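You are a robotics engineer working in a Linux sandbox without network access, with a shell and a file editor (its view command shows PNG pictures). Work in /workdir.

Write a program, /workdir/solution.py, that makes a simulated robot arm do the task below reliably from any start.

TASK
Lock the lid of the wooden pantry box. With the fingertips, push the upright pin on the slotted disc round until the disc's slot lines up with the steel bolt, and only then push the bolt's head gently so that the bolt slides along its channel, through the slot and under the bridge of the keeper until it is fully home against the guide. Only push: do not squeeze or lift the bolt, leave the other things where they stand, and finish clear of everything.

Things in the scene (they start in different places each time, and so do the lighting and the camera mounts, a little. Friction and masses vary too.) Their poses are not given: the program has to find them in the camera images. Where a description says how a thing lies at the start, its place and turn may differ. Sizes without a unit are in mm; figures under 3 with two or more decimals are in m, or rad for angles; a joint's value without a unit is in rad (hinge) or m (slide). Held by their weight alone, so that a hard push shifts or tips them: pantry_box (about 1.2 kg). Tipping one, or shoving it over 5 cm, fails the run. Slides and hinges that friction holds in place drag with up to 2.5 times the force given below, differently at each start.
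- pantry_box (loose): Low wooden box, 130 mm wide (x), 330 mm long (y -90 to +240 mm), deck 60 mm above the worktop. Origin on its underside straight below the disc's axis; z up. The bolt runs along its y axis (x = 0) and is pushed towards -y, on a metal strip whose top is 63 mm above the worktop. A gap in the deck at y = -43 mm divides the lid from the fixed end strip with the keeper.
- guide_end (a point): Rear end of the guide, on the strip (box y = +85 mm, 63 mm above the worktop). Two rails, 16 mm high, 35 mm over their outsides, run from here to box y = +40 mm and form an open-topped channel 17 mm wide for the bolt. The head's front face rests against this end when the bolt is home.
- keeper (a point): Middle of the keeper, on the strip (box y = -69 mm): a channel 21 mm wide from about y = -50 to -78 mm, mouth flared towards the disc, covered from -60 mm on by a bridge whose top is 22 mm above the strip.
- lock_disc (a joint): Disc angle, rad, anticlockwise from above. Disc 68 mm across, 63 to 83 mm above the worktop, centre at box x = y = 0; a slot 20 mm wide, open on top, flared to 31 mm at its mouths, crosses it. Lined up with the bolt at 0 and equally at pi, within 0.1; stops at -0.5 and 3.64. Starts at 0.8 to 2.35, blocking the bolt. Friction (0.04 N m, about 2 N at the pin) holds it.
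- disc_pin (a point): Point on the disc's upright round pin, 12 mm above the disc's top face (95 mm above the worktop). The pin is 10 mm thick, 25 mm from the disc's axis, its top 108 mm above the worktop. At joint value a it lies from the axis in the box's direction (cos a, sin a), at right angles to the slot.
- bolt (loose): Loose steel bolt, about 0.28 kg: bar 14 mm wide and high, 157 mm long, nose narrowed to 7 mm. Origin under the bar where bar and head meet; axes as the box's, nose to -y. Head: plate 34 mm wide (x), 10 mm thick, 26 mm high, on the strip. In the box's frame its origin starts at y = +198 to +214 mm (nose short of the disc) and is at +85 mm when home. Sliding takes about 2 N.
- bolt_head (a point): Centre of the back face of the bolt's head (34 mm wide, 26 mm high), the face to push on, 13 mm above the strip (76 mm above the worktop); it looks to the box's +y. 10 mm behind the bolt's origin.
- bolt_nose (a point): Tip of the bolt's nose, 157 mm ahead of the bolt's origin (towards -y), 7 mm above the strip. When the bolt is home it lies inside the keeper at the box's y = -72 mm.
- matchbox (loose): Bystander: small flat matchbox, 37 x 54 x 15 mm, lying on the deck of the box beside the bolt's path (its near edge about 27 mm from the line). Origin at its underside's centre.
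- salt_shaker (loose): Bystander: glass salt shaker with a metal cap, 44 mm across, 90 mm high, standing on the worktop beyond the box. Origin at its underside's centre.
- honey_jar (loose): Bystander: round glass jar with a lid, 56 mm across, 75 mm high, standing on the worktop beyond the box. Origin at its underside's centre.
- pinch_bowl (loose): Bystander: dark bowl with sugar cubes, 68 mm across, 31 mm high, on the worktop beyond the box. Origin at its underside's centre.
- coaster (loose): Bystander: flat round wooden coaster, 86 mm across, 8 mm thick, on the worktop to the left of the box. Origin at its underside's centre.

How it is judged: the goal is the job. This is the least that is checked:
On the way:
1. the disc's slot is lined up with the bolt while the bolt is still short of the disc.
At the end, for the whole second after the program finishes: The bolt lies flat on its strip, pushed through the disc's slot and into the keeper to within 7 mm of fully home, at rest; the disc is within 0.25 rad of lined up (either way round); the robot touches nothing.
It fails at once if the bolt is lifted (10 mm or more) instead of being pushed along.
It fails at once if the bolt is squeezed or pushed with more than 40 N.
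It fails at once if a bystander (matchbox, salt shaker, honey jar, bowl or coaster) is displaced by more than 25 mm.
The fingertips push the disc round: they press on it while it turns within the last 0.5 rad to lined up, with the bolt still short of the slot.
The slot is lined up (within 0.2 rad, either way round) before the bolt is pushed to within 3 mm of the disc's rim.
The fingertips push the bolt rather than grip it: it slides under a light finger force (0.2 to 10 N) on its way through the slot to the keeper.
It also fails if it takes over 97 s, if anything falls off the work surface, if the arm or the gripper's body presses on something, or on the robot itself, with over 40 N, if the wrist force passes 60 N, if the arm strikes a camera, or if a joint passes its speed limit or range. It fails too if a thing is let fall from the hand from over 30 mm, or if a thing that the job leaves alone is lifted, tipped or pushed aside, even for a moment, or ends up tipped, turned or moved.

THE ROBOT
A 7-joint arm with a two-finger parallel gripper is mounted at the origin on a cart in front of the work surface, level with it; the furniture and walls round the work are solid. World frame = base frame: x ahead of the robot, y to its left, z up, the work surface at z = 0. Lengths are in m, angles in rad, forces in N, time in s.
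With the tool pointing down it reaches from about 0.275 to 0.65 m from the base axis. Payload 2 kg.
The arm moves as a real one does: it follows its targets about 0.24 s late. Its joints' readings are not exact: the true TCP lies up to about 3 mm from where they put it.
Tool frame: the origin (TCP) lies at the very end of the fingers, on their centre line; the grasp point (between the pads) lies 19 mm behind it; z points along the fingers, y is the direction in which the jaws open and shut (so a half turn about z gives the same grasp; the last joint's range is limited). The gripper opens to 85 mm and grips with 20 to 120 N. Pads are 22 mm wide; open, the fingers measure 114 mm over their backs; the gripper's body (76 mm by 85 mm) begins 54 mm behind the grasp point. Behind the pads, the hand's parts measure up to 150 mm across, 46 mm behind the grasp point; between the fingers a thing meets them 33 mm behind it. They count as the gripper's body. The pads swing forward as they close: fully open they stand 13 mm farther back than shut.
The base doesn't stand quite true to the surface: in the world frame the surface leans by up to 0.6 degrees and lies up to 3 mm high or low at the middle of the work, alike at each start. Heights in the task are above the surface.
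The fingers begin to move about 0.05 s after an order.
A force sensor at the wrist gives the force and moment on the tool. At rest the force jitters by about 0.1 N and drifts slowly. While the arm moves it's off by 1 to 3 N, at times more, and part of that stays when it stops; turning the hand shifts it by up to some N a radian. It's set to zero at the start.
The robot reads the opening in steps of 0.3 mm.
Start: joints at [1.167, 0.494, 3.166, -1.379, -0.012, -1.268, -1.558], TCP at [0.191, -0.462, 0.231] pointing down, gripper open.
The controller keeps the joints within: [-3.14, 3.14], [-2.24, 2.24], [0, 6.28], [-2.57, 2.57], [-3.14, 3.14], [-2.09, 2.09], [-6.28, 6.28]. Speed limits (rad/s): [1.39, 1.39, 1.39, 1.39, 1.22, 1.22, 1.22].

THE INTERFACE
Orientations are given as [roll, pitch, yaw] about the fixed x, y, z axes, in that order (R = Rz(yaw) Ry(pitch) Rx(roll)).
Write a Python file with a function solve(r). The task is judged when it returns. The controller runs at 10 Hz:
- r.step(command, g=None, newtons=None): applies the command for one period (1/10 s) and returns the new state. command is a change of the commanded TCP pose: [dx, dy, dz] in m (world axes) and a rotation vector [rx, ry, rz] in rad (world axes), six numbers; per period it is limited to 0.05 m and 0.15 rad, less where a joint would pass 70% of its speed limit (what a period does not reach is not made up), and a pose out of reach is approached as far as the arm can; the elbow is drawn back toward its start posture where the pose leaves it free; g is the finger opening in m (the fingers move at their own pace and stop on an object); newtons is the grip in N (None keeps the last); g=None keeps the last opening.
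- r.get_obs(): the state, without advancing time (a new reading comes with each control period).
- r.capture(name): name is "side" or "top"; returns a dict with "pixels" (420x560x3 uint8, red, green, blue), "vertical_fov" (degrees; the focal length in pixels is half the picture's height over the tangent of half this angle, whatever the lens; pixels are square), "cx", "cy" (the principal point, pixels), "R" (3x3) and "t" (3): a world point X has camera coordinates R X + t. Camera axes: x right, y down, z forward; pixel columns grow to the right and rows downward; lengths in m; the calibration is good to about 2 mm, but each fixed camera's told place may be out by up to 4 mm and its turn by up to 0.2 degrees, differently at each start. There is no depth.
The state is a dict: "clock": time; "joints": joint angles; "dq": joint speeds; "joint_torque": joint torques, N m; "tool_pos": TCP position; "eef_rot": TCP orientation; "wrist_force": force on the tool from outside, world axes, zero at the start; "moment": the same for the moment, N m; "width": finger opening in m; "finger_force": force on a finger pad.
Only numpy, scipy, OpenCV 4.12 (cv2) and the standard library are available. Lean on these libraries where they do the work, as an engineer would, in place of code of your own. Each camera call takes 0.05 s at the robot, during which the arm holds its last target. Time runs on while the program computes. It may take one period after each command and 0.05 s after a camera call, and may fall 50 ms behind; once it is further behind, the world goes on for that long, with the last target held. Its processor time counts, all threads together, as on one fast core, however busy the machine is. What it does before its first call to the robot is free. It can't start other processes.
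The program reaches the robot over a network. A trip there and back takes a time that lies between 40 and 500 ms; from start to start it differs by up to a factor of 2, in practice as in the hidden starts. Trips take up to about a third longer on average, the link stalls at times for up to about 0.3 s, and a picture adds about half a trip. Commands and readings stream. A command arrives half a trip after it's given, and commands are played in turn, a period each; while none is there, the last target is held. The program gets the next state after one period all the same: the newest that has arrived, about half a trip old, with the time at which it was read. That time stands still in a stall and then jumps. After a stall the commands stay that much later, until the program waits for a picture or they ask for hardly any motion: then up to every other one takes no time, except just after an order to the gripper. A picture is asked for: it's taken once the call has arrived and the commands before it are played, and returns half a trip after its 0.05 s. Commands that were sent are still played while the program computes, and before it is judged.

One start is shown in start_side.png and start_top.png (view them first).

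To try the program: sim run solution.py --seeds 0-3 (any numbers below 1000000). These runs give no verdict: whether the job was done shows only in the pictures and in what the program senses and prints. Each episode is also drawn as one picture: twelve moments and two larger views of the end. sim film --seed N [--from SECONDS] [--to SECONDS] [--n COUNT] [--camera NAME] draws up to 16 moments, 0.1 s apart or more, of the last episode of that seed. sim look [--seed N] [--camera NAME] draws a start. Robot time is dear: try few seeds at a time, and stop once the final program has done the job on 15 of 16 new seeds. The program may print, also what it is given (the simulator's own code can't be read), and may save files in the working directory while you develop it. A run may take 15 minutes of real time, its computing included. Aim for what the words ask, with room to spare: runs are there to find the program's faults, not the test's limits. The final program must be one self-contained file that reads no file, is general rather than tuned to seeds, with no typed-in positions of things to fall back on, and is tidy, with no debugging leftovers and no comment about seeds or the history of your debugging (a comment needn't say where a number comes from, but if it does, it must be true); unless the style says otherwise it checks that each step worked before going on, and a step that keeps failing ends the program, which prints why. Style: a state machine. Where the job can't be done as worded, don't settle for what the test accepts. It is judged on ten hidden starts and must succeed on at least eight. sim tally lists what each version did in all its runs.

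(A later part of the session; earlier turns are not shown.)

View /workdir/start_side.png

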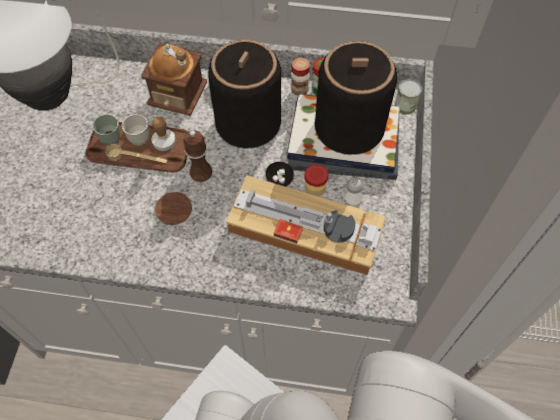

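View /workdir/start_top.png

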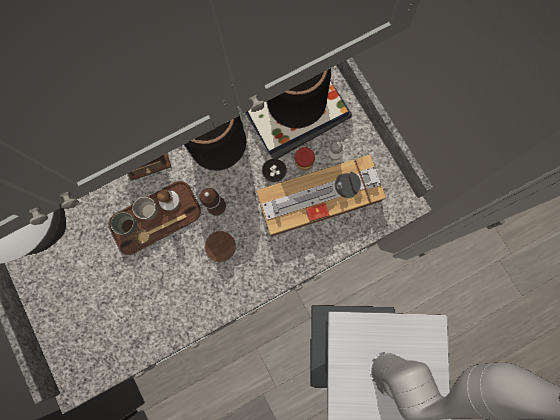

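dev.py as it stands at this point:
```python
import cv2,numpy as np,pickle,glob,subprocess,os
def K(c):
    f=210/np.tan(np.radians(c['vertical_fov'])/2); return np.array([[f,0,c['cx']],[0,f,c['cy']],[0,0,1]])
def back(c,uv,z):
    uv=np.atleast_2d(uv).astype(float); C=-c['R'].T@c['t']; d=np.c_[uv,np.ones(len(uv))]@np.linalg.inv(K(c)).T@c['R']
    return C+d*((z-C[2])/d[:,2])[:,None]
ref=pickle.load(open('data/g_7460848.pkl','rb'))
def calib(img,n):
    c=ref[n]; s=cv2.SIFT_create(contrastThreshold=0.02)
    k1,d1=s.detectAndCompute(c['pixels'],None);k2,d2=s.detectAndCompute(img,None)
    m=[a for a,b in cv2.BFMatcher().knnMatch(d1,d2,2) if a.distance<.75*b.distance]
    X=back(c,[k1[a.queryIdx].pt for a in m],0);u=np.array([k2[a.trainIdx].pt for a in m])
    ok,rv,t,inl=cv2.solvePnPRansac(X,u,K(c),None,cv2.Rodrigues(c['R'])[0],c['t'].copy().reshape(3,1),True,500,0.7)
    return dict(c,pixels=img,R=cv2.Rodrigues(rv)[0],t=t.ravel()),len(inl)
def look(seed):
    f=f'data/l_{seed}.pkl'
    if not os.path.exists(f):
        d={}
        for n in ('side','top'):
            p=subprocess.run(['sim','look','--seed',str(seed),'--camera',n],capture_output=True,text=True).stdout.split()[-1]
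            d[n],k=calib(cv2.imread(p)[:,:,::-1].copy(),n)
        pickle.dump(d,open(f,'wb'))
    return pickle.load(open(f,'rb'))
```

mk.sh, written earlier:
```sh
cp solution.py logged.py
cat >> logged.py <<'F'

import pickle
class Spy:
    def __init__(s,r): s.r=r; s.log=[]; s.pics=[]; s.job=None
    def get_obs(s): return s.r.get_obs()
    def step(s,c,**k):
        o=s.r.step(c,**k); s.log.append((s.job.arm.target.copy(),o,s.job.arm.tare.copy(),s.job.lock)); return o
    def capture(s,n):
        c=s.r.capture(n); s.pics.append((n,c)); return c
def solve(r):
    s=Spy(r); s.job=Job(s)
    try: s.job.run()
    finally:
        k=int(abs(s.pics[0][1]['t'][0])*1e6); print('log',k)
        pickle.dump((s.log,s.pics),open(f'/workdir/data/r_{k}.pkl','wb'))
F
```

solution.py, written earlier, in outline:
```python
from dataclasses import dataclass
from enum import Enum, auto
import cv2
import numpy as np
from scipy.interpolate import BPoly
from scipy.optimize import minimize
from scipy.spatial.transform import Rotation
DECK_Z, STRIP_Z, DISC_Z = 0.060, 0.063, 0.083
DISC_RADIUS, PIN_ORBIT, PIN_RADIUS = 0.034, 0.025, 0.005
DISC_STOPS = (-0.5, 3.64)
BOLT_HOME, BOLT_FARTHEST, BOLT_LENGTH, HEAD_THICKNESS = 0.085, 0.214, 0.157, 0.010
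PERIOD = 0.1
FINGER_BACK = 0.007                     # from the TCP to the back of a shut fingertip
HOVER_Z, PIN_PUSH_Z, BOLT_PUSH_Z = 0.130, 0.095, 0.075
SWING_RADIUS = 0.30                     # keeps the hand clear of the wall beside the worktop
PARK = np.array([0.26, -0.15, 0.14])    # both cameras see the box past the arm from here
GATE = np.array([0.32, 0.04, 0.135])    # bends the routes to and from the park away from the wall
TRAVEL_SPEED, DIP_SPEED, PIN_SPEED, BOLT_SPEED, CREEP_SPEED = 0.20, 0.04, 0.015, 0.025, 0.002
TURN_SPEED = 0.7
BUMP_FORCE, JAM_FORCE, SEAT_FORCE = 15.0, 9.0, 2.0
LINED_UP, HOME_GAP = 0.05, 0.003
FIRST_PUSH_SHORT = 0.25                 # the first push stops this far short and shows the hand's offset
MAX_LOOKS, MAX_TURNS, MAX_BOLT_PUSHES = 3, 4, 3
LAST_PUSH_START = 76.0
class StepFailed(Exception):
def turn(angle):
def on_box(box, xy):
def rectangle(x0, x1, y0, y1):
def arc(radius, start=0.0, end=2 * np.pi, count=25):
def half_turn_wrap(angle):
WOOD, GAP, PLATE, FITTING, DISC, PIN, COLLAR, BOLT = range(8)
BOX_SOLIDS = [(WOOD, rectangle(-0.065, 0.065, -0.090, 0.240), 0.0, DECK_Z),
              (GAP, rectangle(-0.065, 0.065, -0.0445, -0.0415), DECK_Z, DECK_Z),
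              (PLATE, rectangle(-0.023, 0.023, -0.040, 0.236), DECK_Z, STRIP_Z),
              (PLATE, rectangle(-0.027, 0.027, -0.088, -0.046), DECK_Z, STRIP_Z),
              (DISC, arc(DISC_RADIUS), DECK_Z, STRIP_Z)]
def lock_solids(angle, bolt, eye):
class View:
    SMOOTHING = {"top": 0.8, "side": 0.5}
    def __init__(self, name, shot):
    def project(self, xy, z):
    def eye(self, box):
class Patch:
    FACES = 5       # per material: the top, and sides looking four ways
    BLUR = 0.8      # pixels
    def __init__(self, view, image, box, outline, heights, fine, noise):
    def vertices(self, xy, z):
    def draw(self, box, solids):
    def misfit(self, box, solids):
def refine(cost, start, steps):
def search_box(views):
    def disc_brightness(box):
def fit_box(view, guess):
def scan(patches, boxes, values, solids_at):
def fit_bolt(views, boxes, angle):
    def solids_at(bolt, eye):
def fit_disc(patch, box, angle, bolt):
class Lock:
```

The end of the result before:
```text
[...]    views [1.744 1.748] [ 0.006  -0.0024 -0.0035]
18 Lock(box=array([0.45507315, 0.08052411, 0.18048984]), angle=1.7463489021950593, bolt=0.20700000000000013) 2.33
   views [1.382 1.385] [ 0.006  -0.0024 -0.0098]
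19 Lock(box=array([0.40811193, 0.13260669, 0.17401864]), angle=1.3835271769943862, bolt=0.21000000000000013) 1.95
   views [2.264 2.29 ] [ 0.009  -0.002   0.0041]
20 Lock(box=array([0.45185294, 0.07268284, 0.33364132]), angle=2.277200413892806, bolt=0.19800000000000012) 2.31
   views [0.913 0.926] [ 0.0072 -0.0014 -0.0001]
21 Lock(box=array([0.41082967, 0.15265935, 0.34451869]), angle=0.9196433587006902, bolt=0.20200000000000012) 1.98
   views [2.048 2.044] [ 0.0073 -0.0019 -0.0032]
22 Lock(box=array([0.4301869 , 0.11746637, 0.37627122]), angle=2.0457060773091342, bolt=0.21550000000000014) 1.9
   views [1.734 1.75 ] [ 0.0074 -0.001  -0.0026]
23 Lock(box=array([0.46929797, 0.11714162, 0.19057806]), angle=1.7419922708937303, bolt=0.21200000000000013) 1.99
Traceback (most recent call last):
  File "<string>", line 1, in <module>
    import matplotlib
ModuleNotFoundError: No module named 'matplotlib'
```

```bash
cd /workdir; sh mk.sh; sim run logged.py --seeds 0
```

```text
seed 0: ran (77.8 s, 4.17 s of it while the program computed)
  peaks (forces smoothed over 0.04 s; joint_speed as a share of its limit): {'wrist_N': 6.37, 'joint_speed': 0.59}
  printed:
       views [1.862 1.883] [ 0.0067 -0.0014 -0.0009]
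      8.5 s  disc 1.872 rad, bolt 129.0 mm from home, box [0.421  0.0916 0.1545], hand offset 0.0 mm
       views [3.066 3.089] [ 0.0073 -0.0017  0.0016]
     29.1 s  disc 3.077 rad, bolt 126.0 mm from home, box [0.4208 0.0921 0.1533], hand offset -4.6 mm
       views [3.095 3.104] [ 0.0072 -0.002   0.0002]
     46.8 s  disc 3.100 rad, bolt 127.0 mm from home, box [0.4209 0.0923 0.1539], hand offset -3.5 mm
     60.9 s  creep
       views [3.102 3.103] [ 0.0084 -0.0023  0.0025]
     76.3 s  disc 3.102 rad, bolt 2.0 mm from home, box [0.4206 0.0922 0.1526], hand offset -3.5 mm
    Locked: the bolt is home and the hand is clear.
    log 279849
seed 0 drawn, picture: /workdir/pics/film_3_0.png
1 run
```

View /workdir/pics/film_3_0.png

```bash
cd /workdir; cat > show.py <<'E'
import sys,pickle,numpy as np,solution,io
from solution import *
class U(pickle.Unpickler):
    def find_class(s,m,n): return Lock if n=='Lock' else super().find_class(m,n)
def load(k): return U(open(f'data/r_{k}.pkl','rb')).load()
if __name__=='__main__':
  log,pics=load(sys.argv[1]); st=int(sys.argv[2]); zmax=float(sys.argv[3])
  for i,(t,o,tare,l) in enumerate(log):
    if l is None or i%st or o['tool_pos'][2]>zmax: continue
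    R=turn(l.box[2]);f=o['wrist_force']-tare
    print(f"{o['clock']:5.1f}",np.r_[(t[:2]-l.box[:2])@R,t[2]].__mul__(1e3).round(1),(np.r_[(o['tool_pos'][:2]-l.box[:2])@R,o['tool_pos'][2]]*1e3).round(1),np.r_[f[:2]@R,f[2]].round(1),round(o['width']*1e3,1),round(abs(o['dq']).max(),3))
E
python3 show.py 279849 2 0.128
```

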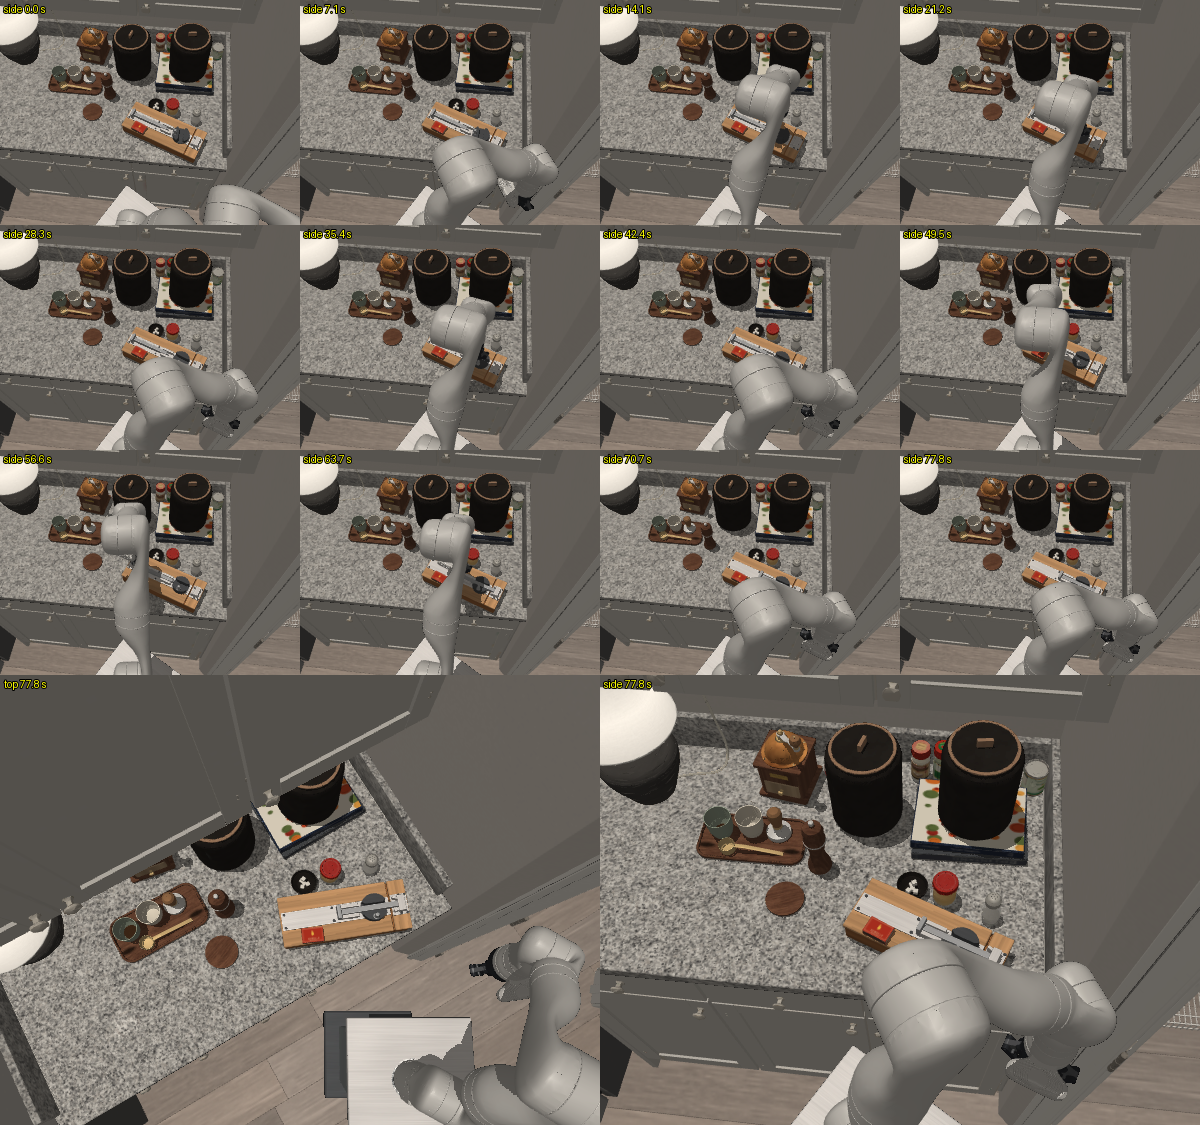

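```text
 12.8 [ 15.5  31.  104.7] [ 15.6  31.  125. ] [-0.3  0.3  0.5] 0.0 0.083
 13.0 [15.5 31.  97.9] [ 15.6  31.  119.4] [-0.2 -0.2  0.2] 0.0 0.1
 13.2 [15.5 31.  95. ] [ 15.5  31.  110.7] [-0.3  0.2 -0. ] 0.0 0.11
 13.4 [14.4 30.7 95. ] [ 15.5  31.  104.3] [-0.6  0.3  0.1] 0.0 0.1
 13.6 [11.9 29.9 95. ] [15.5 31.  97.9] [-0.6  0.  -0.2] 0.0 0.053
 13.8 [ 9.1 29.  95. ] [15.1 30.9 95.6] [-0.2 -0.  -0. ] 0.0 0.022
 14.0 [ 6.2 28.1 95. ] [13.7 30.5 95.1] [-0.5  0.3  0.1] 0.0 0.039
 14.2 [ 3.4 27.6 95. ] [12.1 29.9 95.2] [ 1.9  0.9 -0.7] -0.0 0.038
 14.4 [ 0.4 28.1 95. ] [10.2 29.5 95.3] [ 1.9  1.2 -1. ] -0.0 0.052
 14.6 [-2.5 28.2 95. ] [ 7.1 28.8 95.3] [ 1.9  1.1 -1. ] -0.0 0.088
 14.8 [-5.5 28.  95. ] [ 3.7 28.6 95.2] [ 1.6  1.5 -1.4] -0.0 0.41
 15.0 [-8.5 27.6 95. ] [ 1.8 28.7 95.2] [ 1.5  1.5 -0.8] -0.0 0.476
 15.2 [-11.3  26.8  95. ] [-2.  28.8 95.2] [ 1.8  1.6 -0.9] -0.0 0.513
 15.4 [-14.1  25.7  95. ] [-5.1 28.6 95.2] [ 1.7  1.3 -1.3] -0.0 0.524
 15.6 [-16.8  24.3  95. ] [-7.6 28.2 95.2] [ 1.8  1.  -1. ] -0.0 0.526
 15.8 [-19.3  22.7  95. ] [-10.8  27.3  95.2] [ 1.2  1.7 -1.2] -0.0 0.532
 16.0 [-21.6  20.8  95. ] [-13.2  26.4  95.2] [ 1.   1.8 -0.7] -0.0 0.52
 16.2 [-23.5  19.   95. ] [-16.3  24.9  95.2] [ 0.9  1.7 -1.2] -0.0 0.535
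 16.4 [-24.2  18.2  95. ] [-18.4  23.6  95.2] [ 0.   1.5 -1. ] -0.0 0.54
 16.6 [-24.2  18.2  95. ] [-21.2  21.5  95.1] [ 0.4  2.3 -0.9] -0.0 0.486
 16.8 [-24.2  18.2  95. ] [-22.7  20.1  95.1] [ 0.6  1.9 -1. ] -0.0 0.304
 17.0 [-24.2  18.2  95. ] [-23.3  19.4  95.1] [ 0.4  1.5 -0.5] -0.0 0.12
 17.2 [-24.2  18.2  95. ] [-23.4  19.3  95.1] [ 0.5  1.7 -0.7] -0.0 0.068
 17.4 [-24.2  18.2  95. ] [-23.5  19.3  95.1] [ 0.4  1.5 -0.9] -0.0 0.07
 17.6 [-24.2  18.2  95. ] [-23.5  19.3  95.1] [ 0.4  1.5 -0.9] -0.0 0.063
 17.8 [-24.2  18.2  95. ] [-23.5  19.3  95.1] [ 0.3  1.6 -1. ] -0.0 0.065
 18.0 [-24.2  18.2  95. ] [-23.5  19.3  95.1] [ 0.3  1.6 -0.9] -0.0 0.056
 18.2 [-24.2  18.2  95. ] [-23.5  19.3  95.1] [ 0.3  1.6 -0.9] -0.0 0.054
 18.4 [-24.2  18.2  95. ] [-23.5  19.3  95.1] [ 0.4  1.6 -0.8] -0.0 0.053
 18.6 [-24.2  18.2  95. ] [-23.5  19.3  95.1] [ 0.4  1.5 -1.1] -0.0 0.047
 18.8 [-24.2  18.2  95. ] [-23.5  19.2  95.1] [ 0.3  1.6 -0.8] -0.0 0.047
 19.0 [-24.2  18.2  95. ] [-23.5  19.3  95.1] [ 0.3  1.5 -1. ] -0.0 0.041
 19.2 [-24.2  18.2  95. ] [-23.5  19.3  95.1] [ 0.4  1.6 -0.9] -0.0 0.039
 19.4 [-24.2  18.2  95. ] [-23.5  19.3  95.1] [ 0.3  1.7 -0.8] -0.0 0.039
 19.6 [-24.2  18.2  95. ] [-23.5  19.3  95.1] [ 0.4  1.6 -0.9] -0.0 0.035
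 19.8 [-24.2  18.2  95. ] [-23.5  19.2  95.1] [ 0.5  1.6 -0.9] -0.0 0.033
 20.0 [-24.2  18.2  95. ] [-23.5  19.2  95.1] [ 0.4  1.5 -0.9] -0.0 0.031
 20.2 [-24.2  18.2  95. ] [-23.5  19.2  95.1] [ 0.3  1.6 -0.9] -0.0 0.027
 20.4 [-24.2  18.2  95. ] [-23.5  19.2  95.1] [ 0.3  1.5 -1. ] -0.0 0.027
 20.6 [-24.2  20.4  95. ] [-23.5  19.2  95.1] [ 0.4  1.6 -0.8] -0.0 0.027
 20.8 [-24.2  23.4  95. ] [-23.5  19.2  95.1] [ 0.3  1.5 -0.8] -0.0 0.023
 21.0 [-24.2  24.2  96.8] [-23.7  19.5  95.1] [-0.4  0.4 -0.1] -0.0 0.03
 21.2 [-24.2  24.2 105.5] [-24.2  21.   95. ] [-0.8 -0.4  0.3] 0.0 0.048
 21.4 [-24.2  24.2 119.5] [-24.2  23.2  95.2] [-1.1  0.3  0.3] 0.0 0.033
 21.6 [-24.2  24.2 128.2] [-24.3  23.9  98. ] [-0.8  0.  -0.3] 0.0 0.086
 21.8 [-28.2  21.3 130.2] [-24.3  24.1 106.2] [-0.9  0.6  0.1] 0.0 0.165
 22.0 [-47.2   5.6 131.4] [-24.1  24.2 118.9] [-1.1  0.4  0.3] 0.0 0.158
 22.1 [-75.  -22.5 133. ] [-24.1  24.2 125.2] [-1.   0.1 -0.2] 0.0 0.096
 34.7 [-23.4  30.1 100.8] [-23.3  30.2 124.2] [0.1 0.1 0.4] 0.0 0.091
 34.9 [-23.4  30.1  96. ] [-23.3  30.1 118.6] [ 0.   0.5 -0. ] 0.0 0.111
 35.1 [-23.4  29.8  95. ] [-23.4  30.1 110.7] [ 0.5 -0.4 -0.4] 0.0 0.117
 35.3 [-23.5  28.1  95. ] [-23.4  30.1 102. ] [-0.2 -0.1 -0. ] 0.0 0.096
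 35.5 [-23.7  25.3  95. ] [-23.4  30.1  97.6] [-0.2 -0.3 -0.1] 0.0 0.053
 35.7 [-23.9  22.6  95. ] [-23.5  29.6  95.4] [ 0.1  0.  -0.2] 0.0 0.017
 35.9 [-24.1  19.8  95. ] [-23.5  28.5  95.1] [-0.5 -0.1 -0.3] 0.0 0.028
 36.1 [-24.5  17.5  95. ] [-23.7  25.7  95. ] [-0.1 -0.1  0.1] 0.0 0.038
 36.3 [-25.   16.6  95. ] [-23.9  23.   95. ] [ 0.1  0.1 -0.3] 0.0 0.036
 36.5 [-25.   16.6  95. ] [-24.1  20.2  95. ] [ 0.2 -0.  -0.4] 0.0 0.074
 36.7 [-25.   16.6  95. ] [-24.4  18.7  95. ] [-0.3  2.2 -0.5] -0.0 0.169
 36.9 [-25.   16.6  95. ] [-24.9  18.1  95. ] [ 0.1  2.5 -0.3] -0.0 0.072
 37.1 [-25.   16.6  95. ] [-25.1  17.9  95. ] [-0.1  2.2 -0.4] -0.0 0.022
 37.3 [-25.   16.6  95. ] [-25.1  17.9  95. ] [-0.2  2.2 -0.2] -0.0 0.011
 37.5 [-25.   16.6  95. ] [-25.1  17.9  95. ] [-0.1  2.2 -0.2] -0.0 0.009
 37.7 [-25.   16.6  95. ] [-25.1  17.9  95. ] [-0.1  2.2 -0.3] -0.0 0.008
 37.9 [-25.   16.6  95. ] [-25.1  17.9  95. ] [ 0.   2.2 -0.1] -0.0 0.009
 38.1 [-25.   16.6  95. ] [-25.1  17.9  95. ] [-0.2  2.1 -0.1] -0.0 0.007
 38.3 [-25.   17.3  95. ] [-25.1  17.9  95. ] [-0.   2.2 -0.1] -0.0 0.01
 38.5 [-25.   20.3  95. ] [-25.1  17.9  95. ] [-0.2  2.1 -0.2] -0.0 0.006
 38.7 [-25.   22.6  95. ] [-25.1  18.   95. ] [-0.1  1.6 -0.1] -0.0 0.016
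 38.9 [-25.   22.6 100.2] [-25.   18.9  95. ] [ 0.3 -0.2 -0.2] 0.0 0.031
 39.1 [-25.   22.6 112.5] [-25.  21.  95.] [-0.1  0.5 -0.4] 0.0 0.028
 39.3 [-25.   22.6 124.8] [-25.1  22.2  96.8] [-0.2  0.1 -0.5] 0.0 0.061
 39.5 [-25.   22.6 130. ] [-25.1  22.5 104.9] [-0.1  0.2 -0.6] 0.0 0.161
 39.7 [-36.7  13.7 130.7] [-25.   22.6 112.7] [-0.1  0.2 -0.1] 0.0 0.182
 39.9 [-62.1  -9.6 132.2] [-24.8  22.6 125.2] [0.3 0.1 0.3] 0.0 0.094
 53.6 [  0.  244.5 104.5] [  0.  244.6 126.3] [-0.2  0.2 -0.1] 0.0 0.066
 53.8 [  0.  244.5  96.6] [1.000e-01 2.446e+02 1.203e+02] [-0.3  0.2  0.3] 0.0 0.093
 53.9 [  0.  244.5  88.8] [  0.  244.6 114.4] [ 0.1 -0.1  0.3] 0.0 0.099
 54.2 [  0.  244.5  80.9] [  0.  244.6 105.3] [-0.2 -0.4  0.6] 0.0 0.1
 54.4 [  0.  244.5  76. ] [  0.  244.6  98.1] [-0.1  0.5  0.3] 0.0 0.098
 54.6 [  0.  243.9  75. ] [  0.  244.6  89.6] [-0.  0.  0.] 0.0 0.101
 54.8 [  0.  240.8  75. ] [ -0.  244.5  81.3] [0.  0.1 0.2] 0.0 0.076
 54.9 [ -0.  235.9  75. ] [-1.000e-01  2.445e+02  7.790e+01] [-0.2  0.4 -0.1] 0.0 0.047
 55.1 [  0. 231.  75.] [ -0.  243.8  75.5] [-0.2  0.1  0.1] 0.0 0.022
 55.3 [  0.  226.1  75. ] [ -0.  241.2  75.1] [0.2 0.1 0.3] 0.0 0.041
 55.5 [  0.  221.1  75. ] [ -0.  237.5  75. ] [0.3 0.  0.4] 0.0 0.045
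 55.8 [  0.  216.2  75. ] [-1.000e-01  2.315e+02  7.500e+01] [-0.2  0.8 -0.1] -0.0 0.047
 56.0 [ -0.  211.3  75. ] [-1.000e-01  2.264e+02  7.500e+01] [-0.   0.7  0.3] -0.0 0.048
 56.2 [  0.  206.4  75. ] [ -0.  221.9  75. ] [-0.3  0.6 -0.2] -0.0 0.045
 56.4 [  0.  201.4  75. ] [ -0.  216.7  75. ] [0.3 0.7 0.2] -0.0 0.045
 56.6 [ -0.  196.5  75. ] [ -0.  211.8  75.1] [0.4 0.6 0.5] -0.0 0.045
 56.8 [  0.  191.6  75. ] [ -0.  206.9  75.1] [-0.1  0.5  0.5] -0.0 0.045
 57.0 [  0.  186.7  75. ] [ -0.  202.4  75.1] [-0.2  1.1  0.3] -0.0 0.045
 57.2 [  0.  181.7  75. ] [ -0.  197.3  75.1] [0.2 0.9 0.1] -0.0 0.047
 57.4 [  0.  176.8  75. ] [  0.  192.3  75.1] [-0.1  0.7 -0. ] -0.0 0.046
 57.6 [  0.  171.9  75. ] [  0.  187.4  75.1] [0.3 0.7 0.5] -0.0 0.048
 57.8 [  0.  166.9  75. ] [  0.  182.3  75.1] [-0.   0.8  0.3] -0.0 0.048
 58.0 [  0. 162.  75.] [  0.  177.2  75.1] [0.2 1.3 0.3] -0.0 0.047
 58.2 [ -0.  157.1  75. ] [  0.  172.9  75.1] [-0.4  0.9  0.6] -0.0 0.048
 58.4 [  0.  152.2  75. ] [  0.  167.5  75.1] [0.1 1.2 0.8] -0.0 0.05
 58.6 [  0.  147.2  75. ] [1.000e-01 1.626e+02 7.510e+01] [-0.1  1.3  0.7] -0.0 0.05
 58.8 [  0.  142.3  75. ] [1.000e-01 1.577e+02 7.510e+01] [0.  1.  0.5] -0.0 0.047
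 59.0 [  0.  137.4  75. ] [1.000e-01 1.534e+02 7.520e+01] [-0.2  1.   0.2] -0.0 0.051
 59.2 [ -0.  132.5  75. ] [1.000e-01 1.476e+02 7.520e+01] [0.  1.  0.7] -0.0 0.053
 59.3 [  0.  127.5  75. ] [1.000e-01 1.446e+02 7.520e+01] [0.2 1.1 0.3] -0.0 0.051
 59.6 [  0.  122.6  75. ] [1.00e-01 1.38e+02 7.52e+01] [0.1 1.  0.9] -0.0 0.05
 59.8 [  0.  117.7  75. ] [1.000e-01 1.335e+02 7.520e+01] [0.1 1.1 0.3] -0.0 0.052
 60.0 [  0.  113.4  75. ] [1.000e-01 1.288e+02 7.520e+01] [0.3 0.5 0.6] -0.0 0.05
 60.2 [  0.  111.5  75. ] [1.000e-01 1.232e+02 7.520e+01] [0.3 1.1 0.5] -0.0 0.053
 60.4 [  0.  111.5  75. ] [1.000e-01 1.186e+02 7.520e+01] [-0.1  1.2  0.6] -0.0 0.05
 60.6 [  0.  111.5  75. ] [  0.2 114.4  75.3] [0.1 0.8 0.6] -0.0 0.033
 60.8 [  0.  111.5  75. ] [  0.2 112.5  75.3] [0.3 0.7 0.9] -0.0 0.01
 61.0 [  0.  111.5  75. ] [  0.2 112.2  75.3] [0.4 0.6 1. ] -0.0 0.003
 61.1 [  0.  111.4  75. ] [  0.2 112.1  75.3] [0.2 0.6 1. ] -0.0 0.001
 61.4 [  0. 111.  75.] [  0.2 112.1  75.3] [0.1 0.6 0.9] -0.0 0.004
 61.5 [  0.  110.6  75. ] [  0.2 112.1  75.3] [0.1 0.6 0.9] -0.0 0.002
 61.8 [  0.  110.2  75. ] [  0.2 111.8  75.3] [0.3 0.9 0.9] -0.0 0.004
 62.0 [ -0.  109.8  75. ] [  0.2 111.6  75.3] [0.4 0.9 0.7] -0.0 0.005
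 62.1 [  0.  109.4  75. ] [  0.2 111.2  75.3] [0.2 0.6 1. ] -0.0 0.004
 62.3 [  0. 109.  75.] [  0.2 110.8  75.3] [-0.   1.   0.9] -0.0 0.005
 62.6 [  0.  108.6  75. ] [  0.2 110.4  75.3] [0.1 0.7 0.9] -0.0 0.005
 62.8 [  0.  108.2  75. ] [  0.2 110.   75.3] [-0.1  0.8  0.9] -0.0 0.005
 63.0 [ -0.  107.8  75. ] [  0.2 109.5  75.3] [-0.1  0.9  0.9] -0.0 0.007
 63.2 [  0.  107.4  75. ] [  0.2 109.2  75.3] [0.1 1.  1.2] -0.0 0.007
 63.4 [  0. 107.  75.] [  0.2 108.7  75.3] [0.2 1.  1.1] -0.0 0.005
 63.6 [  0.  106.6  75. ] [  0.2 108.3  75.3] [0.3 0.9 1. ] -0.0 0.005
 63.7 [  0.  106.2  75. ] [  0.2 108.   75.3] [-0.   1.   0.8] -0.0 0.006
 64.0 [ -0.  105.8  75. ] [  0.2 108.   75.3] [-0.   1.7  0.8] -0.0 0.004
 64.2 [  0.  105.4  75. ] [  0.2 107.9  75.3] [0.1 2.3 0.7] -0.0 0.005
 64.3 [  0. 105.  75.] [1.000e-01 1.079e+02 7.530e+01] [-0.1  2.7  0.6] -0.0 0.007
 64.6 [  0.  104.6  75. ] [1.000e-01 1.079e+02 7.530e+01] [0.2 3.5 0.5] -0.0 0.005
 64.8 [  0.  104.2  75. ] [1.000e-01 1.078e+02 7.530e+01] [0.3 4.1 0.3] -0.0 0.005
 65.0 [ -0.  103.8  75. ] [1.000e-01 1.078e+02 7.530e+01] [0.2 4.4 0.2] -0.0 0.004
 65.2 [  0.  103.6  75. ] [1.000e-01 1.077e+02 7.540e+01] [ 0.4  5.  -0. ] -0.0 0.006
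 65.4 [  0.  103.5  75. ] [1.000e-01 1.077e+02 7.540e+01] [ 0.5  5.5 -0.3] -0.0 0.004
 65.6 [  0.  103.5  75. ] [1.000e-01 1.076e+02 7.540e+01] [ 0.5  6.1 -0.3] -0.0 0.004
 65.7 [  0.  103.5  75. ] [1.000e-01 1.076e+02 7.540e+01] [ 0.5  6.1 -0.4] -0.0 0.004
 66.0 [  0.  103.5  75. ] [1.000e-01 1.076e+02 7.540e+01] [ 0.5  6.2 -0.5] -0.0 0.002
 66.2 [  0.  103.5  75. ] [1.000e-01 1.076e+02 7.540e+01] [ 0.5  6.2 -0.5] -0.0 0.002
 66.4 [  0.  103.5  75. ] [1.000e-01 1.076e+02 7.540e+01] [ 0.6  6.3 -0.4] -0.0 0.001
 66.6 [  0.  106.5  75. ] [1.000e-01 1.076e+02 7.540e+01] [ 0.6  6.4 -0.5] -0.0 0.002
 66.8 [  0.  110.5  75. ] [1.000e-01 1.076e+02 7.540e+01] [ 0.6  6.3 -0.5] -0.0 0.003
 67.0 [  0.  111.5  77. ] [1.000e-01 1.078e+02 7.540e+01] [ 0.5  4.4 -0.1] -0.0 0.02
 67.2 [  0.  111.5  86.8] [1.000e-01 1.082e+02 7.520e+01] [0.2 0.1 0.3] -0.0 0.035
 67.3 [  0.  111.5 102.5] [ -0.  110.   75.1] [-0.   0.1  0.5] 0.0 0.026
 67.6 [  0.  111.5 118.2] [-1.000e-01  1.113e+02  7.920e+01] [0.1 0.1 0.2] 0.0 0.1
 67.8 [  0.  111.5 128. ] [-1.000e-01  1.115e+02  8.860e+01] [ 0.1 -0.  -0. ] 0.0 0.179
 68.0 [ -2.8 107.7 130.1] [  0.  111.5 101.8] [ 0.  -0.3  0.4] 0.0 0.209
 68.1 [-16.7  88.3 130.8] [  0.2 111.6 115.2] [-0.1 -0.3  0.3] 0.0 0.184
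 68.4 [-38.4  57.  131.8] [ -0.  111.3 126.5] [ 0.3  0.1 -0. ] 0.0 0.064
```

```bash
cd /workdir; python3 -c "
from show import *
log,p=load(279849)
im=[np.hstack([p[i][1]['pixels'][170:420,270:560,::-1],p[i+1][1]['pixels'][170:420,220:510,::-1]]) for i in (0,6)]
cv2.imwrite('m1.png',cv2.resize(np.vstack(im),None,fx=3,fy=3,interpolation=cv2.INTER_CUBIC))
for i in range(0,len(log),12): print(round(log[i][1]['clock'],1),log[i][1]['joints'].round(2),log[i][0].round(3))
"; sim film --seed 0 --from 10 --to 70 --n 16 --camera top
```

View /workdir/m1.png

```text
0.0 [ 1.17  0.49  3.17 -1.38 -0.01 -1.27 -1.56] [ 0.191 -0.462  0.231 -1.179]
1.1 [ 1.17  0.3   3.12 -1.7   0.01 -1.14 -1.44] [ 0.176 -0.271  0.202 -0.806]
2.3 [ 0.83  0.17  2.92 -2.16  0.05 -0.82 -1.58] [ 0.26  -0.15   0.14  -0.523]
3.5 [ 0.68  0.21  2.96 -2.18  0.05 -0.76 -1.63] [ 0.26  -0.15   0.14  -0.523]
4.7 [ 0.63  0.2   3.02 -2.18  0.03 -0.76 -1.61] [ 0.26  -0.15   0.14  -0.523]
5.9 [ 0.6   0.2   3.06 -2.18  0.02 -0.76 -1.59] [ 0.26  -0.15   0.14  -0.523]
9.6 [ 0.45  0.19  3.06 -2.19  0.02 -0.76 -1.81] [ 0.303 -0.041  0.137 -0.709]
10.8 [-0.02  0.31  3.04 -2.04  0.04 -0.79 -2.58] [ 0.42   0.116  0.131 -1.084]
12.0 [-0.26  0.5   3.12 -1.74  0.01 -0.91 -2.98] [ 0.432  0.125  0.13  -1.115]
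13.2 [-0.27  0.53  3.13 -1.76  0.01 -0.85 -2.97] [ 0.432  0.125  0.095 -1.115]
14.4 [-0.28  0.54  3.14 -1.8  -0.   -0.8  -2.96] [ 0.417  0.119  0.095 -0.959]
15.6 [-0.19  0.52  3.02 -1.86  0.09 -0.77 -2.51] [ 0.401  0.113  0.095 -0.226]
16.8 [-0.09  0.5   2.9  -1.91  0.17 -0.75 -1.88] [0.394 0.106 0.095 0.155]
18.0 [-0.14  0.49  2.98 -1.91  0.11 -0.74 -1.79] [0.394 0.106 0.095 0.155]
19.2 [-0.18  0.49  3.03 -1.91  0.07 -0.74 -1.75] [0.394 0.106 0.095 0.155]
20.4 [-0.21  0.49  3.07 -1.91  0.05 -0.74 -1.72] [0.394 0.106 0.095 0.155]
21.6 [-0.24  0.48  3.1  -1.91  0.03 -0.75 -1.72] [0.393 0.112 0.128 0.155]
22.8 [-0.15  0.32  3.12 -2.02  0.01 -0.79 -1.59] [ 0.297 -0.048  0.137  0.155]
24.0 [ 0.38  0.19  3.26 -2.19 -0.03 -0.76 -0.89] [ 0.26  -0.15   0.14   0.155]
25.2 [ 0.45  0.2   3.23 -2.18 -0.03 -0.76 -0.86] [ 0.26  -0.15   0.14   0.155]
26.4 [ 0.48  0.2   3.2  -2.18 -0.02 -0.76 -0.87] [ 0.26  -0.15   0.14   0.155]
30.1 [ 0.39  0.19  3.14 -2.2   0.   -0.75 -1.04] [ 0.309 -0.018  0.136  0.129]
31.3 [-0.13  0.35  3.04 -1.98  0.05 -0.81 -1.72] [0.393 0.118 0.13  0.089]
32.5 [-0.24  0.43  3.08 -1.86  0.04 -0.85 -1.81] [0.393 0.118 0.13  0.089]
33.7 [-0.26  0.43  3.1  -1.86  0.02 -0.85 -1.79] [0.393 0.118 0.13  0.089]
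34.9 [-0.27  0.45  3.12 -1.88  0.01 -0.81 -1.78] [0.393 0.118 0.096 0.089]
36.1 [-0.27  0.49  3.13 -1.91  0.01 -0.74 -1.77] [0.394 0.106 0.095 0.116]
37.3 [-0.25  0.48  3.12 -1.92  0.01 -0.74 -1.69] [0.394 0.105 0.095 0.153]
38.5 [-0.25  0.48  3.13 -1.92  0.   -0.74 -1.68] [0.393 0.108 0.095 0.153]
39.7 [-0.27  0.45  3.14 -1.9   0.   -0.79 -1.69] [0.382 0.1   0.131 0.153]
40.9 [-0.02  0.24  3.18 -2.14 -0.01 -0.76 -1.39] [ 0.276 -0.103  0.139  0.153]
42.1 [ 0.41  0.2   3.28 -2.18 -0.04 -0.76 -0.85] [ 0.26  -0.15   0.14   0.153]
43.3 [ 0.45  0.2   3.23 -2.18 -0.03 -0.76 -0.86] [ 0.26  -0.15   0.14   0.153]
44.5 [ 0.48  0.2   3.2  -2.18 -0.02 -0.76 -0.87] [ 0.26  -0.15   0.14   0.153]
48.0 [ 0.29  0.19  3.1  -2.2   0.01 -0.75 -1.18] [0.312 0.032 0.136 0.154]
49.2 [-0.3   0.36  3.01 -1.97  0.07 -0.81 -1.89] [0.368 0.266 0.131 0.154]
50.4 [-0.66  0.62  3.05 -1.52  0.06 -1.   -2.18] [0.383 0.334 0.13  0.154]
51.6 [-0.68  0.62  3.09 -1.52  0.03 -1.01 -2.16] [0.383 0.334 0.13  0.154]
52.8 [-0.7   0.62  3.12 -1.52  0.02 -1.01 -2.14] [0.383 0.334 0.13  0.154]
53.9 [-0.71  0.64  3.13 -1.54  0.01 -0.97 -2.13] [0.383 0.334 0.089 0.154]
55.1 [-0.71  0.69  3.14 -1.58 -0.   -0.87 -2.13] [0.385 0.321 0.075 0.154]
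56.4 [-0.67  0.67  3.15 -1.64 -0.01 -0.84 -2.08] [0.39  0.291 0.075 0.154]
57.6 [-0.62  0.64  3.15 -1.69 -0.01 -0.81 -2.02] [0.395 0.262 0.075 0.154]
58.8 [-0.56  0.62  3.15 -1.73 -0.01 -0.79 -1.96] [0.399 0.233 0.075 0.154]
60.0 [-0.51  0.6   3.15 -1.77 -0.01 -0.77 -1.9 ] [0.403 0.204 0.075 0.154]
61.1 [-0.47  0.59  3.15 -1.79 -0.01 -0.76 -1.87] [0.404 0.202 0.075 0.154]
62.3 [-0.47  0.59  3.16 -1.79 -0.01 -0.76 -1.87] [0.404 0.2   0.075 0.154]
63.6 [-0.46  0.59  3.16 -1.79 -0.01 -0.76 -1.86] [0.405 0.198 0.075 0.154]
64.8 [-0.46  0.59  3.16 -1.8  -0.01 -0.75 -1.85] [0.405 0.195 0.075 0.154]
66.0 [-0.46  0.59  3.15 -1.8  -0.02 -0.75 -1.85] [0.405 0.195 0.075 0.154]
67.2 [-0.47  0.59  3.16 -1.79 -0.01 -0.76 -1.86] [0.404 0.202 0.087 0.154]
68.4 [-0.47  0.51  3.16 -1.73 -0.01 -0.9  -1.87] [0.374 0.143 0.132 0.154]
69.6 [-0.15  0.27  3.2  -2.11 -0.02 -0.77 -1.5 ] [ 0.287 -0.069  0.138  0.154]
70.8 [ 0.37  0.2   3.31 -2.19 -0.05 -0.76 -0.85] [ 0.26  -0.15   0.14   0.154]
72.0 [ 0.43  0.2   3.25 -2.18 -0.03 -0.76 -0.85] [ 0.26  -0.15   0.14   0.154]
73.2 [ 0.47  0.2   3.21 -2.18 -0.02 -0.76 -0.87] [ 0.26  -0.15   0.14   0.154]
picture: /workdir/pics/part_0_0.png
```

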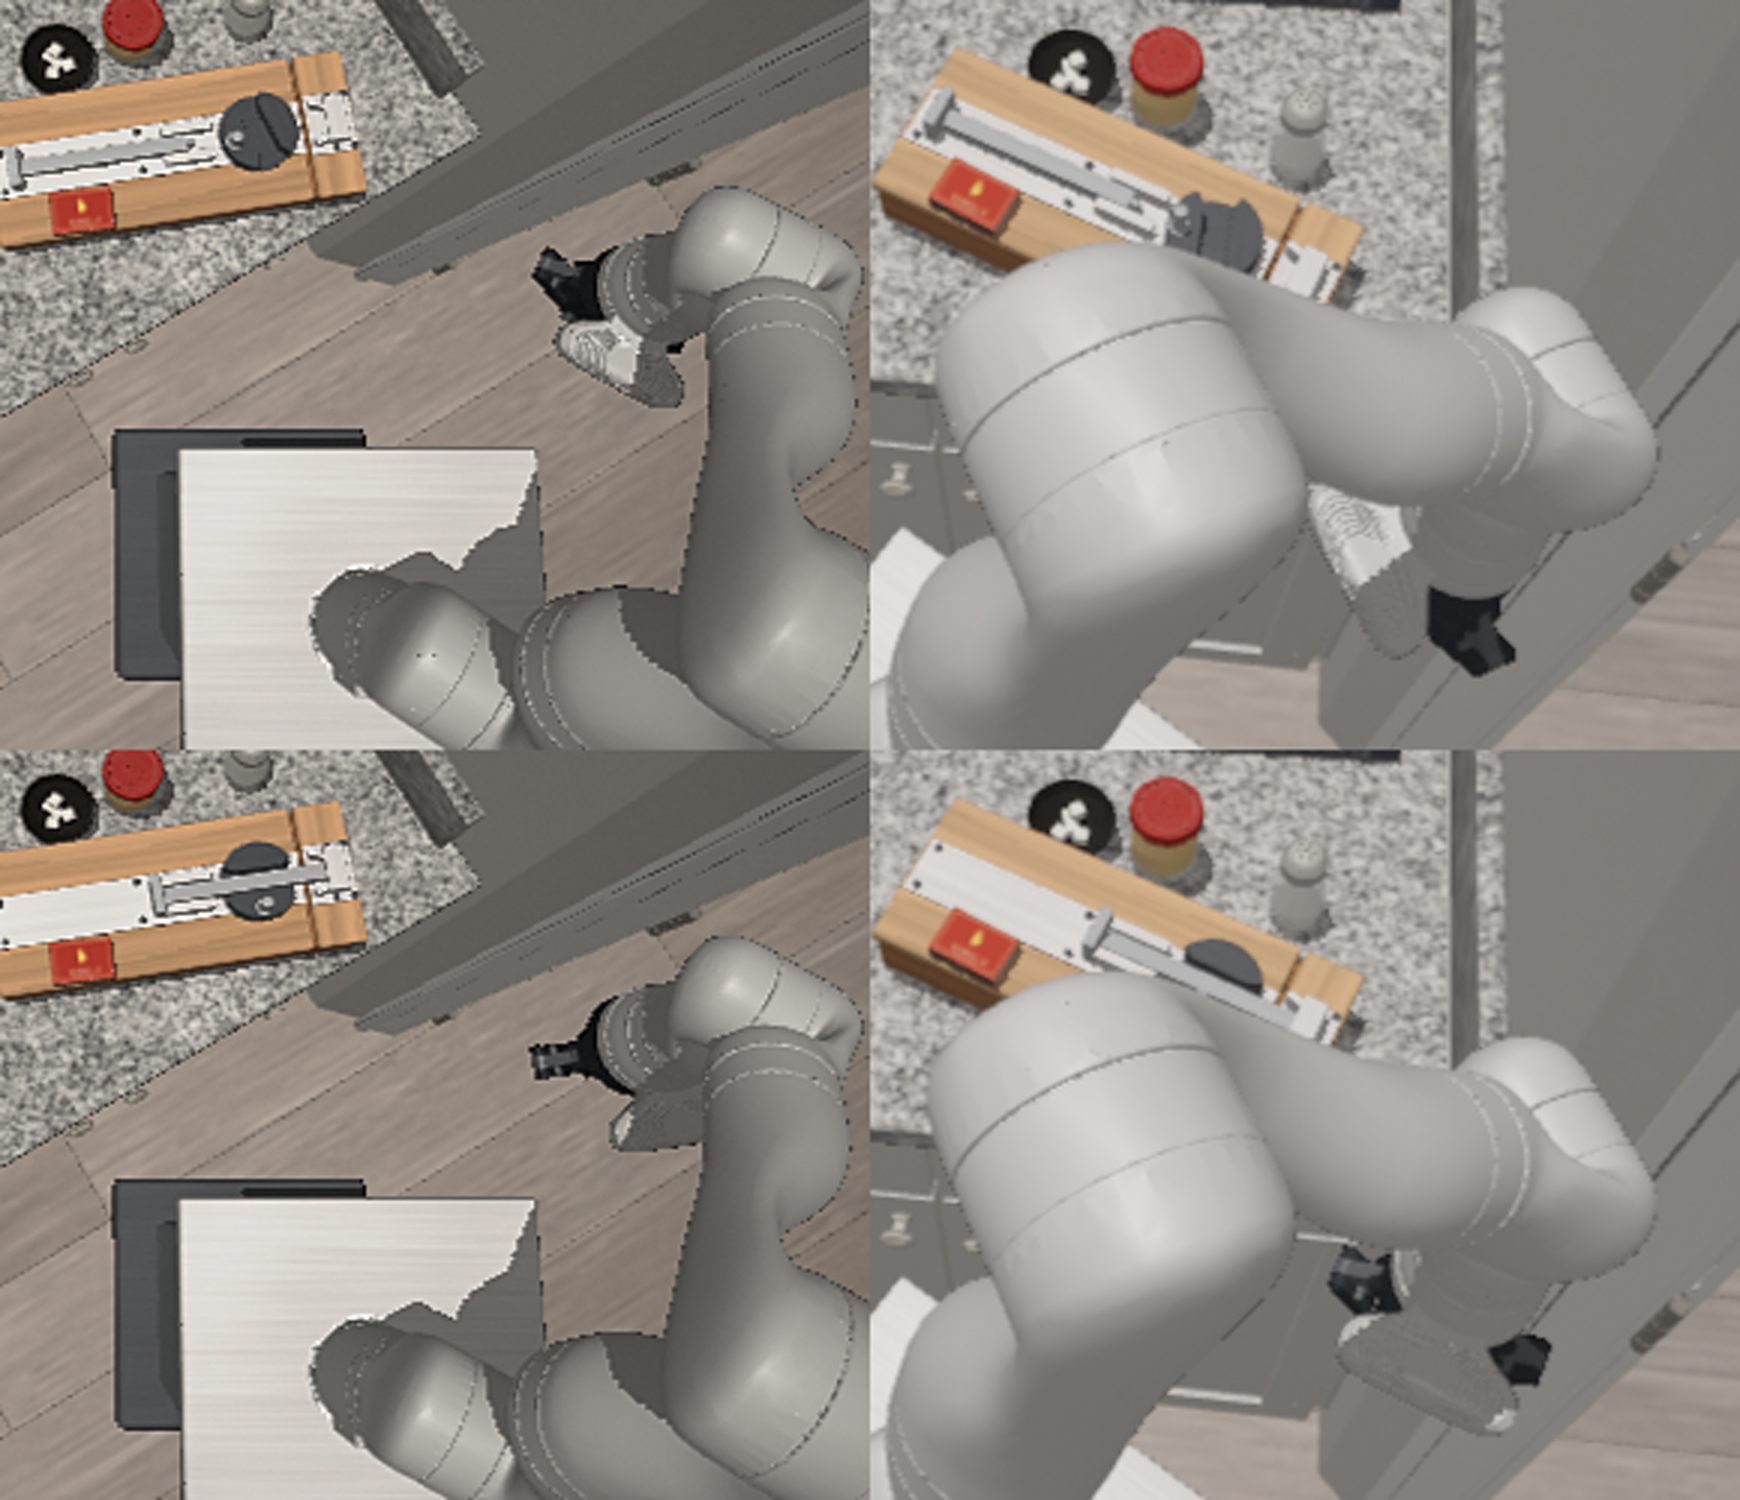

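```bash
cd /workdir; python3 -c "
from show import *
from dev import look
log,p=load(279849)
print([(round(o['clock'],1),round(o['finger_force'],2)) for t,o,_,_ in log[::6]])
B=pickle.load(open('B.pkl','rb'))
def clear(r,az,z):
    w=np.array([r,z+.331-.285]);d=np.hypot(*w);q2=np.arctan2(*w)-np.arccos((.421**2+d*d-.314**2)/(2*.421*d))
    u=np.array([np.cos(az),np.sin(az),0]);E=u*.421*np.sin(q2)+[0,0,.285+.421*np.cos(q2)];W=u*r+[0,0,z+.331];T=u*r+[0,0,z]
    s=np.linspace(0,1,12)[:,None];P=np.vstack([E+(W-E)*s,W+(T-W)*s]);rad=np.r_[.068,.06,np.full(22,.048)]
    out=[]
    for k in range(24):
        c=CS[k];b=B[k,'top'][0];o=[]
        for q,zz in (([-.04,0],.06),([-.065,-.09],0)):
            X=np.r_[on_box(b,q),zz];v=(X-c)/np.linalg.norm(X-c);o.append((np.linalg.norm(np.cross(P-c,v),axis=1)-rad).min())
        out.append(o)
    out=np.array(out);return out[0].round(3),out.min(0).round(3),round(q2,2)
CS=[-look(k)['side']['R'].T@look(k)['side']['t'] for k in range(24)]
for a in (30,45,55,65):
  for r,z in ((.3,.14),(.3,.2),(.29,.26),(.36,.14)): print(a,r,z,clear(r,-np.radians(a),z))
"
```

```text
[(0.0, 0.0), (0.5, 0.0), (1.1, 0.0), (1.7, 0.0), (2.3, 0.0), (2.9, 0.0), (3.5, 0.0), (4.1, 0.0), (4.7, 0.0), (5.3, 0.0), (5.9, 0.0), (9.0, 0.0), (9.6, 0.0), (10.2, 0.0), (10.8, 0.0), (11.4, 0.0), (12.0, 0.0), (12.6, 0.0), (13.2, 0.0), (13.8, 0.0), (14.4, 1.23), (15.0, 1.21), (15.6, 1.17), (16.2, 1.08), (16.8, 0.96), (17.4, 0.9), (18.0, 0.91), (18.6, 0.91), (19.2, 0.91), (19.8, 0.91), (20.4, 0.91), (21.0, 0.29), (21.6, 0.0), (22.1, 0.0), (22.8, 0.0), (23.4, 0.0), (24.0, 0.0), (24.6, 0.0), (25.2, 0.0), (25.8, 0.0), (26.4, 0.0), (29.5, 0.0), (30.1, 0.0), (30.7, 0.0), (31.3, 0.0), (31.8, 0.0), (32.5, 0.0), (33.1, 0.0), (33.7, 0.0), (34.3, 0.0), (34.9, 0.0), (35.5, 0.0), (36.1, 0.0), (36.7, 1.03), (37.3, 1.12), (37.9, 1.12), (38.5, 1.12), (39.1, 0.0), (39.7, 0.0), (40.3, 0.0), (40.9, 0.0), (41.5, 0.0), (42.1, 0.0), (42.7, 0.0), (43.3, 0.0), (43.9, 0.0), (44.5, 0.0), (47.4, 0.0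), (48.0, 0.0), (48.6, 0.0), (49.2, 0.0), (49.8, 0.0), (50.4, 0.0), (51.0, 0.0), (51.6, 0.0), (52.1, 0.0), (52.8, 0.0), (53.4, 0.0), (53.9, 0.0), (54.6, 0.0), (55.1, 0.0), (55.8, 0.29), (56.4, 0.3), (57.0, 0.31), (57.6, 0.31), (58.2, 0.32), (58.8, 0.34), (59.3, 0.35), (60.0, 0.36), (60.6, 0.36), (61.1, 0.38), (61.8, 0.38), (62.3, 0.38), (63.0, 0.38), (63.6, 0.39), (64.2, 1.1), (64.8, 1.97), (65.4, 2.75), (66.0, 3.1), (66.6, 3.12), (67.2, 0.0), (67.8, 0.0), (68.4, 0.0), (68.9, 0.0), (69.6, 0.0), (70.2, 0.0), (70.8, 0.0), (71.4, 0.0), (72.0, 0.0), (72.6, 0.0), (73.2, 0.0), (73.8, 0.0)]
30 0.3 0.14 (array([-0.023, -0.041]), array([-0.042, -0.044]), np.float64(0.2))
30 0.3 0.2 (array([-0.004, -0.044]), array([-0.039, -0.044]), np.float64(0.09))
30 0.29 0.26 (array([-0.008, -0.039]), array([-0.036, -0.044]), np.float64(-0.01))
30 0.36 0.14 (array([-0.038, -0.051]), array([-0.048, -0.058]), np.float64(0.32))
45 0.3 0.14 (array([-0.009, -0.021]), array([-0.046, -0.041]), np.float64(0.2))
45 0.3 0.2 (array([ 0.014, -0.014]), array([-0.026, -0.041]), np.float64(0.09))
45 0.29 0.26 (array([ 0.019, -0.018]), array([-0.028, -0.036]), np.float64(-0.01))
45 0.36 0.14 (array([-0.007, -0.049]), array([-0.047, -0.049]), np.float64(0.32))
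55 0.3 0.14 (array([ 0.003, -0.011]), array([-0.038, -0.029]), np.float64(0.2))
55 0.3 0.2 (array([0.022, 0.007]), array([-0.011, -0.028]), np.float64(0.09))
55 0.29 0.26 (array([0.034, 0.003]), array([-0.014, -0.031]), np.float64(-0.01))
55 0.36 0.14 (array([ 0.013, -0.028]), array([-0.035, -0.056]), np.float64(0.32))
65 0.3 0.14 (array([ 0.016, -0.002]), array([-0.029, -0.017]), np.float64(0.2))
65 0.3 0.2 (array([0.027, 0.023]), array([-0.005, -0.009]), np.float64(0.09))
65 0.29 0.26 (array([0.045, 0.022]), array([ 0.002, -0.014]), np.float64(-0.01))
65 0.36 0.14 (array([ 0.032, -0.007]), array([-0.02 , -0.048]), np.float64(0.32))
```

```bash
cd /workdir; python3 -c "
from show import *
from dev import look
B=pickle.load(open('B.pkl','rb'))
def clear(r,az,z,n):
    w=np.array([r,z+.331-.285]);d=np.hypot(*w);q2=np.arctan2(*w)-np.arccos((.421**2+d*d-.314**2)/(2*.421*d))
    u=np.array([np.cos(az),np.sin(az),0]);E=u*.421*np.sin(q2)+[0,0,.285+.421*np.cos(q2)];W=u*r+[0,0,z+.331];T=u*r+[0,0,z]
    s=np.linspace(0,1,12)[:,None];P=np.vstack([E+(W-E)*s,W+(T-W)*s]);rad=np.r_[.068,.06,np.full(22,.048)]
    out=[]
    for k in range(24):
        c=CS[n][k];b=B[k,'top'][0];o=[]
        for q,zz in (([-.04,0],.06),([-.02,.1],.06),([-.02,.22],.06),([-.065,.24],0)):
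            X=np.r_[on_box(b,q),zz];v=(X-c)/np.linalg.norm(X-c);o.append((np.linalg.norm(np.cross(P-c,v),axis=1)-rad).min())
        out.append(o)
    out=np.array(out);return out.min(0).round(3)
CS={n:[-look(k)[n]['R'].T@look(k)[n]['t'] for k in range(24)] for n in ('side','top')}
print(np.min(CS['side'],0),np.max(CS['side'],0))
for a in (-75,-67,55,65,75,85):
  for r,z in ((.3,.14),(.29,.22),(.29,.3),(.4,.14)): print(a,r,z,clear(r,np.radians(a),z,'side'),clear(r,np.radians(a),z,'top'))
"
```

```text
[-0.16336605 -0.23094456  1.16862368] [-0.03870752 -0.10421819  1.26303796]
-75 0.3 0.14 [-0.018 -0.013  0.014  0.005] [0.281 0.309 0.338 0.324]
-75 0.29 0.22 [ 0.015 -0.007 -0.029 -0.055] [0.252 0.272 0.294 0.277]
-75 0.29 0.3 [ 0.009  0.006 -0.022 -0.045] [0.242 0.259 0.276 0.258]
-75 0.4 0.14 [0.02  0.053 0.092 0.086] [0.325 0.361 0.397 0.386]
-67 0.3 0.14 [-0.027 -0.021  0.011  0.005] [0.27  0.299 0.329 0.316]
-67 0.29 0.22 [ 0.006 -0.011 -0.031 -0.057] [0.25  0.27  0.292 0.275]
-67 0.29 0.3 [-0.002  0.001 -0.021 -0.047] [0.244 0.261 0.278 0.26 ]
-67 0.4 0.14 [0.008 0.046 0.089 0.086] [0.307 0.344 0.382 0.372]
55 0.3 0.14 [ 0.034 -0.    -0.024 -0.052] [0.076 0.066 0.048 0.012]
55 0.29 0.22 [ 0.03   0.007 -0.035 -0.051] [0.064 0.061 0.044 0.013]
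55 0.29 0.3 [ 0.037  0.006 -0.023 -0.047] [0.05  0.048 0.033 0.006]
55 0.4 0.14 [ 0.067  0.022 -0.035 -0.045] [ 0.06   0.027 -0.011 -0.042]
65 0.3 0.14 [ 0.048  0.014 -0.014 -0.043] [0.125 0.108 0.088 0.051]
65 0.29 0.22 [ 0.033  0.01  -0.032 -0.048] [0.113 0.099 0.081 0.048]
65 0.29 0.3 [ 0.034  0.004 -0.021 -0.048] [0.098 0.086 0.07  0.039]
65 0.4 0.14 [ 0.09   0.045 -0.011 -0.018] [0.11  0.088 0.046 0.009]
75 0.3 0.14 [ 0.06   0.028 -0.001 -0.029] [0.167 0.157 0.133 0.097]
75 0.29 0.22 [ 0.036  0.012 -0.029 -0.046] [0.159 0.146 0.127 0.094]
75 0.29 0.3 [ 0.032  0.001 -0.023 -0.05 ] [0.146 0.133 0.117 0.087]
75 0.4 0.14 [0.111 0.067 0.014 0.001] [0.151 0.144 0.114 0.078]
85 0.3 0.14 [ 0.072  0.041  0.012 -0.015] [0.203 0.204 0.184 0.148]
85 0.29 0.22 [ 0.039  0.015 -0.026 -0.044] [0.198 0.195 0.175 0.142]
85 0.29 0.3 [ 0.03  -0.001 -0.025 -0.052] [0.189 0.182 0.165 0.136]
85 0.4 0.14 [0.129 0.088 0.039 0.021] [0.176 0.182 0.174 0.141]
```

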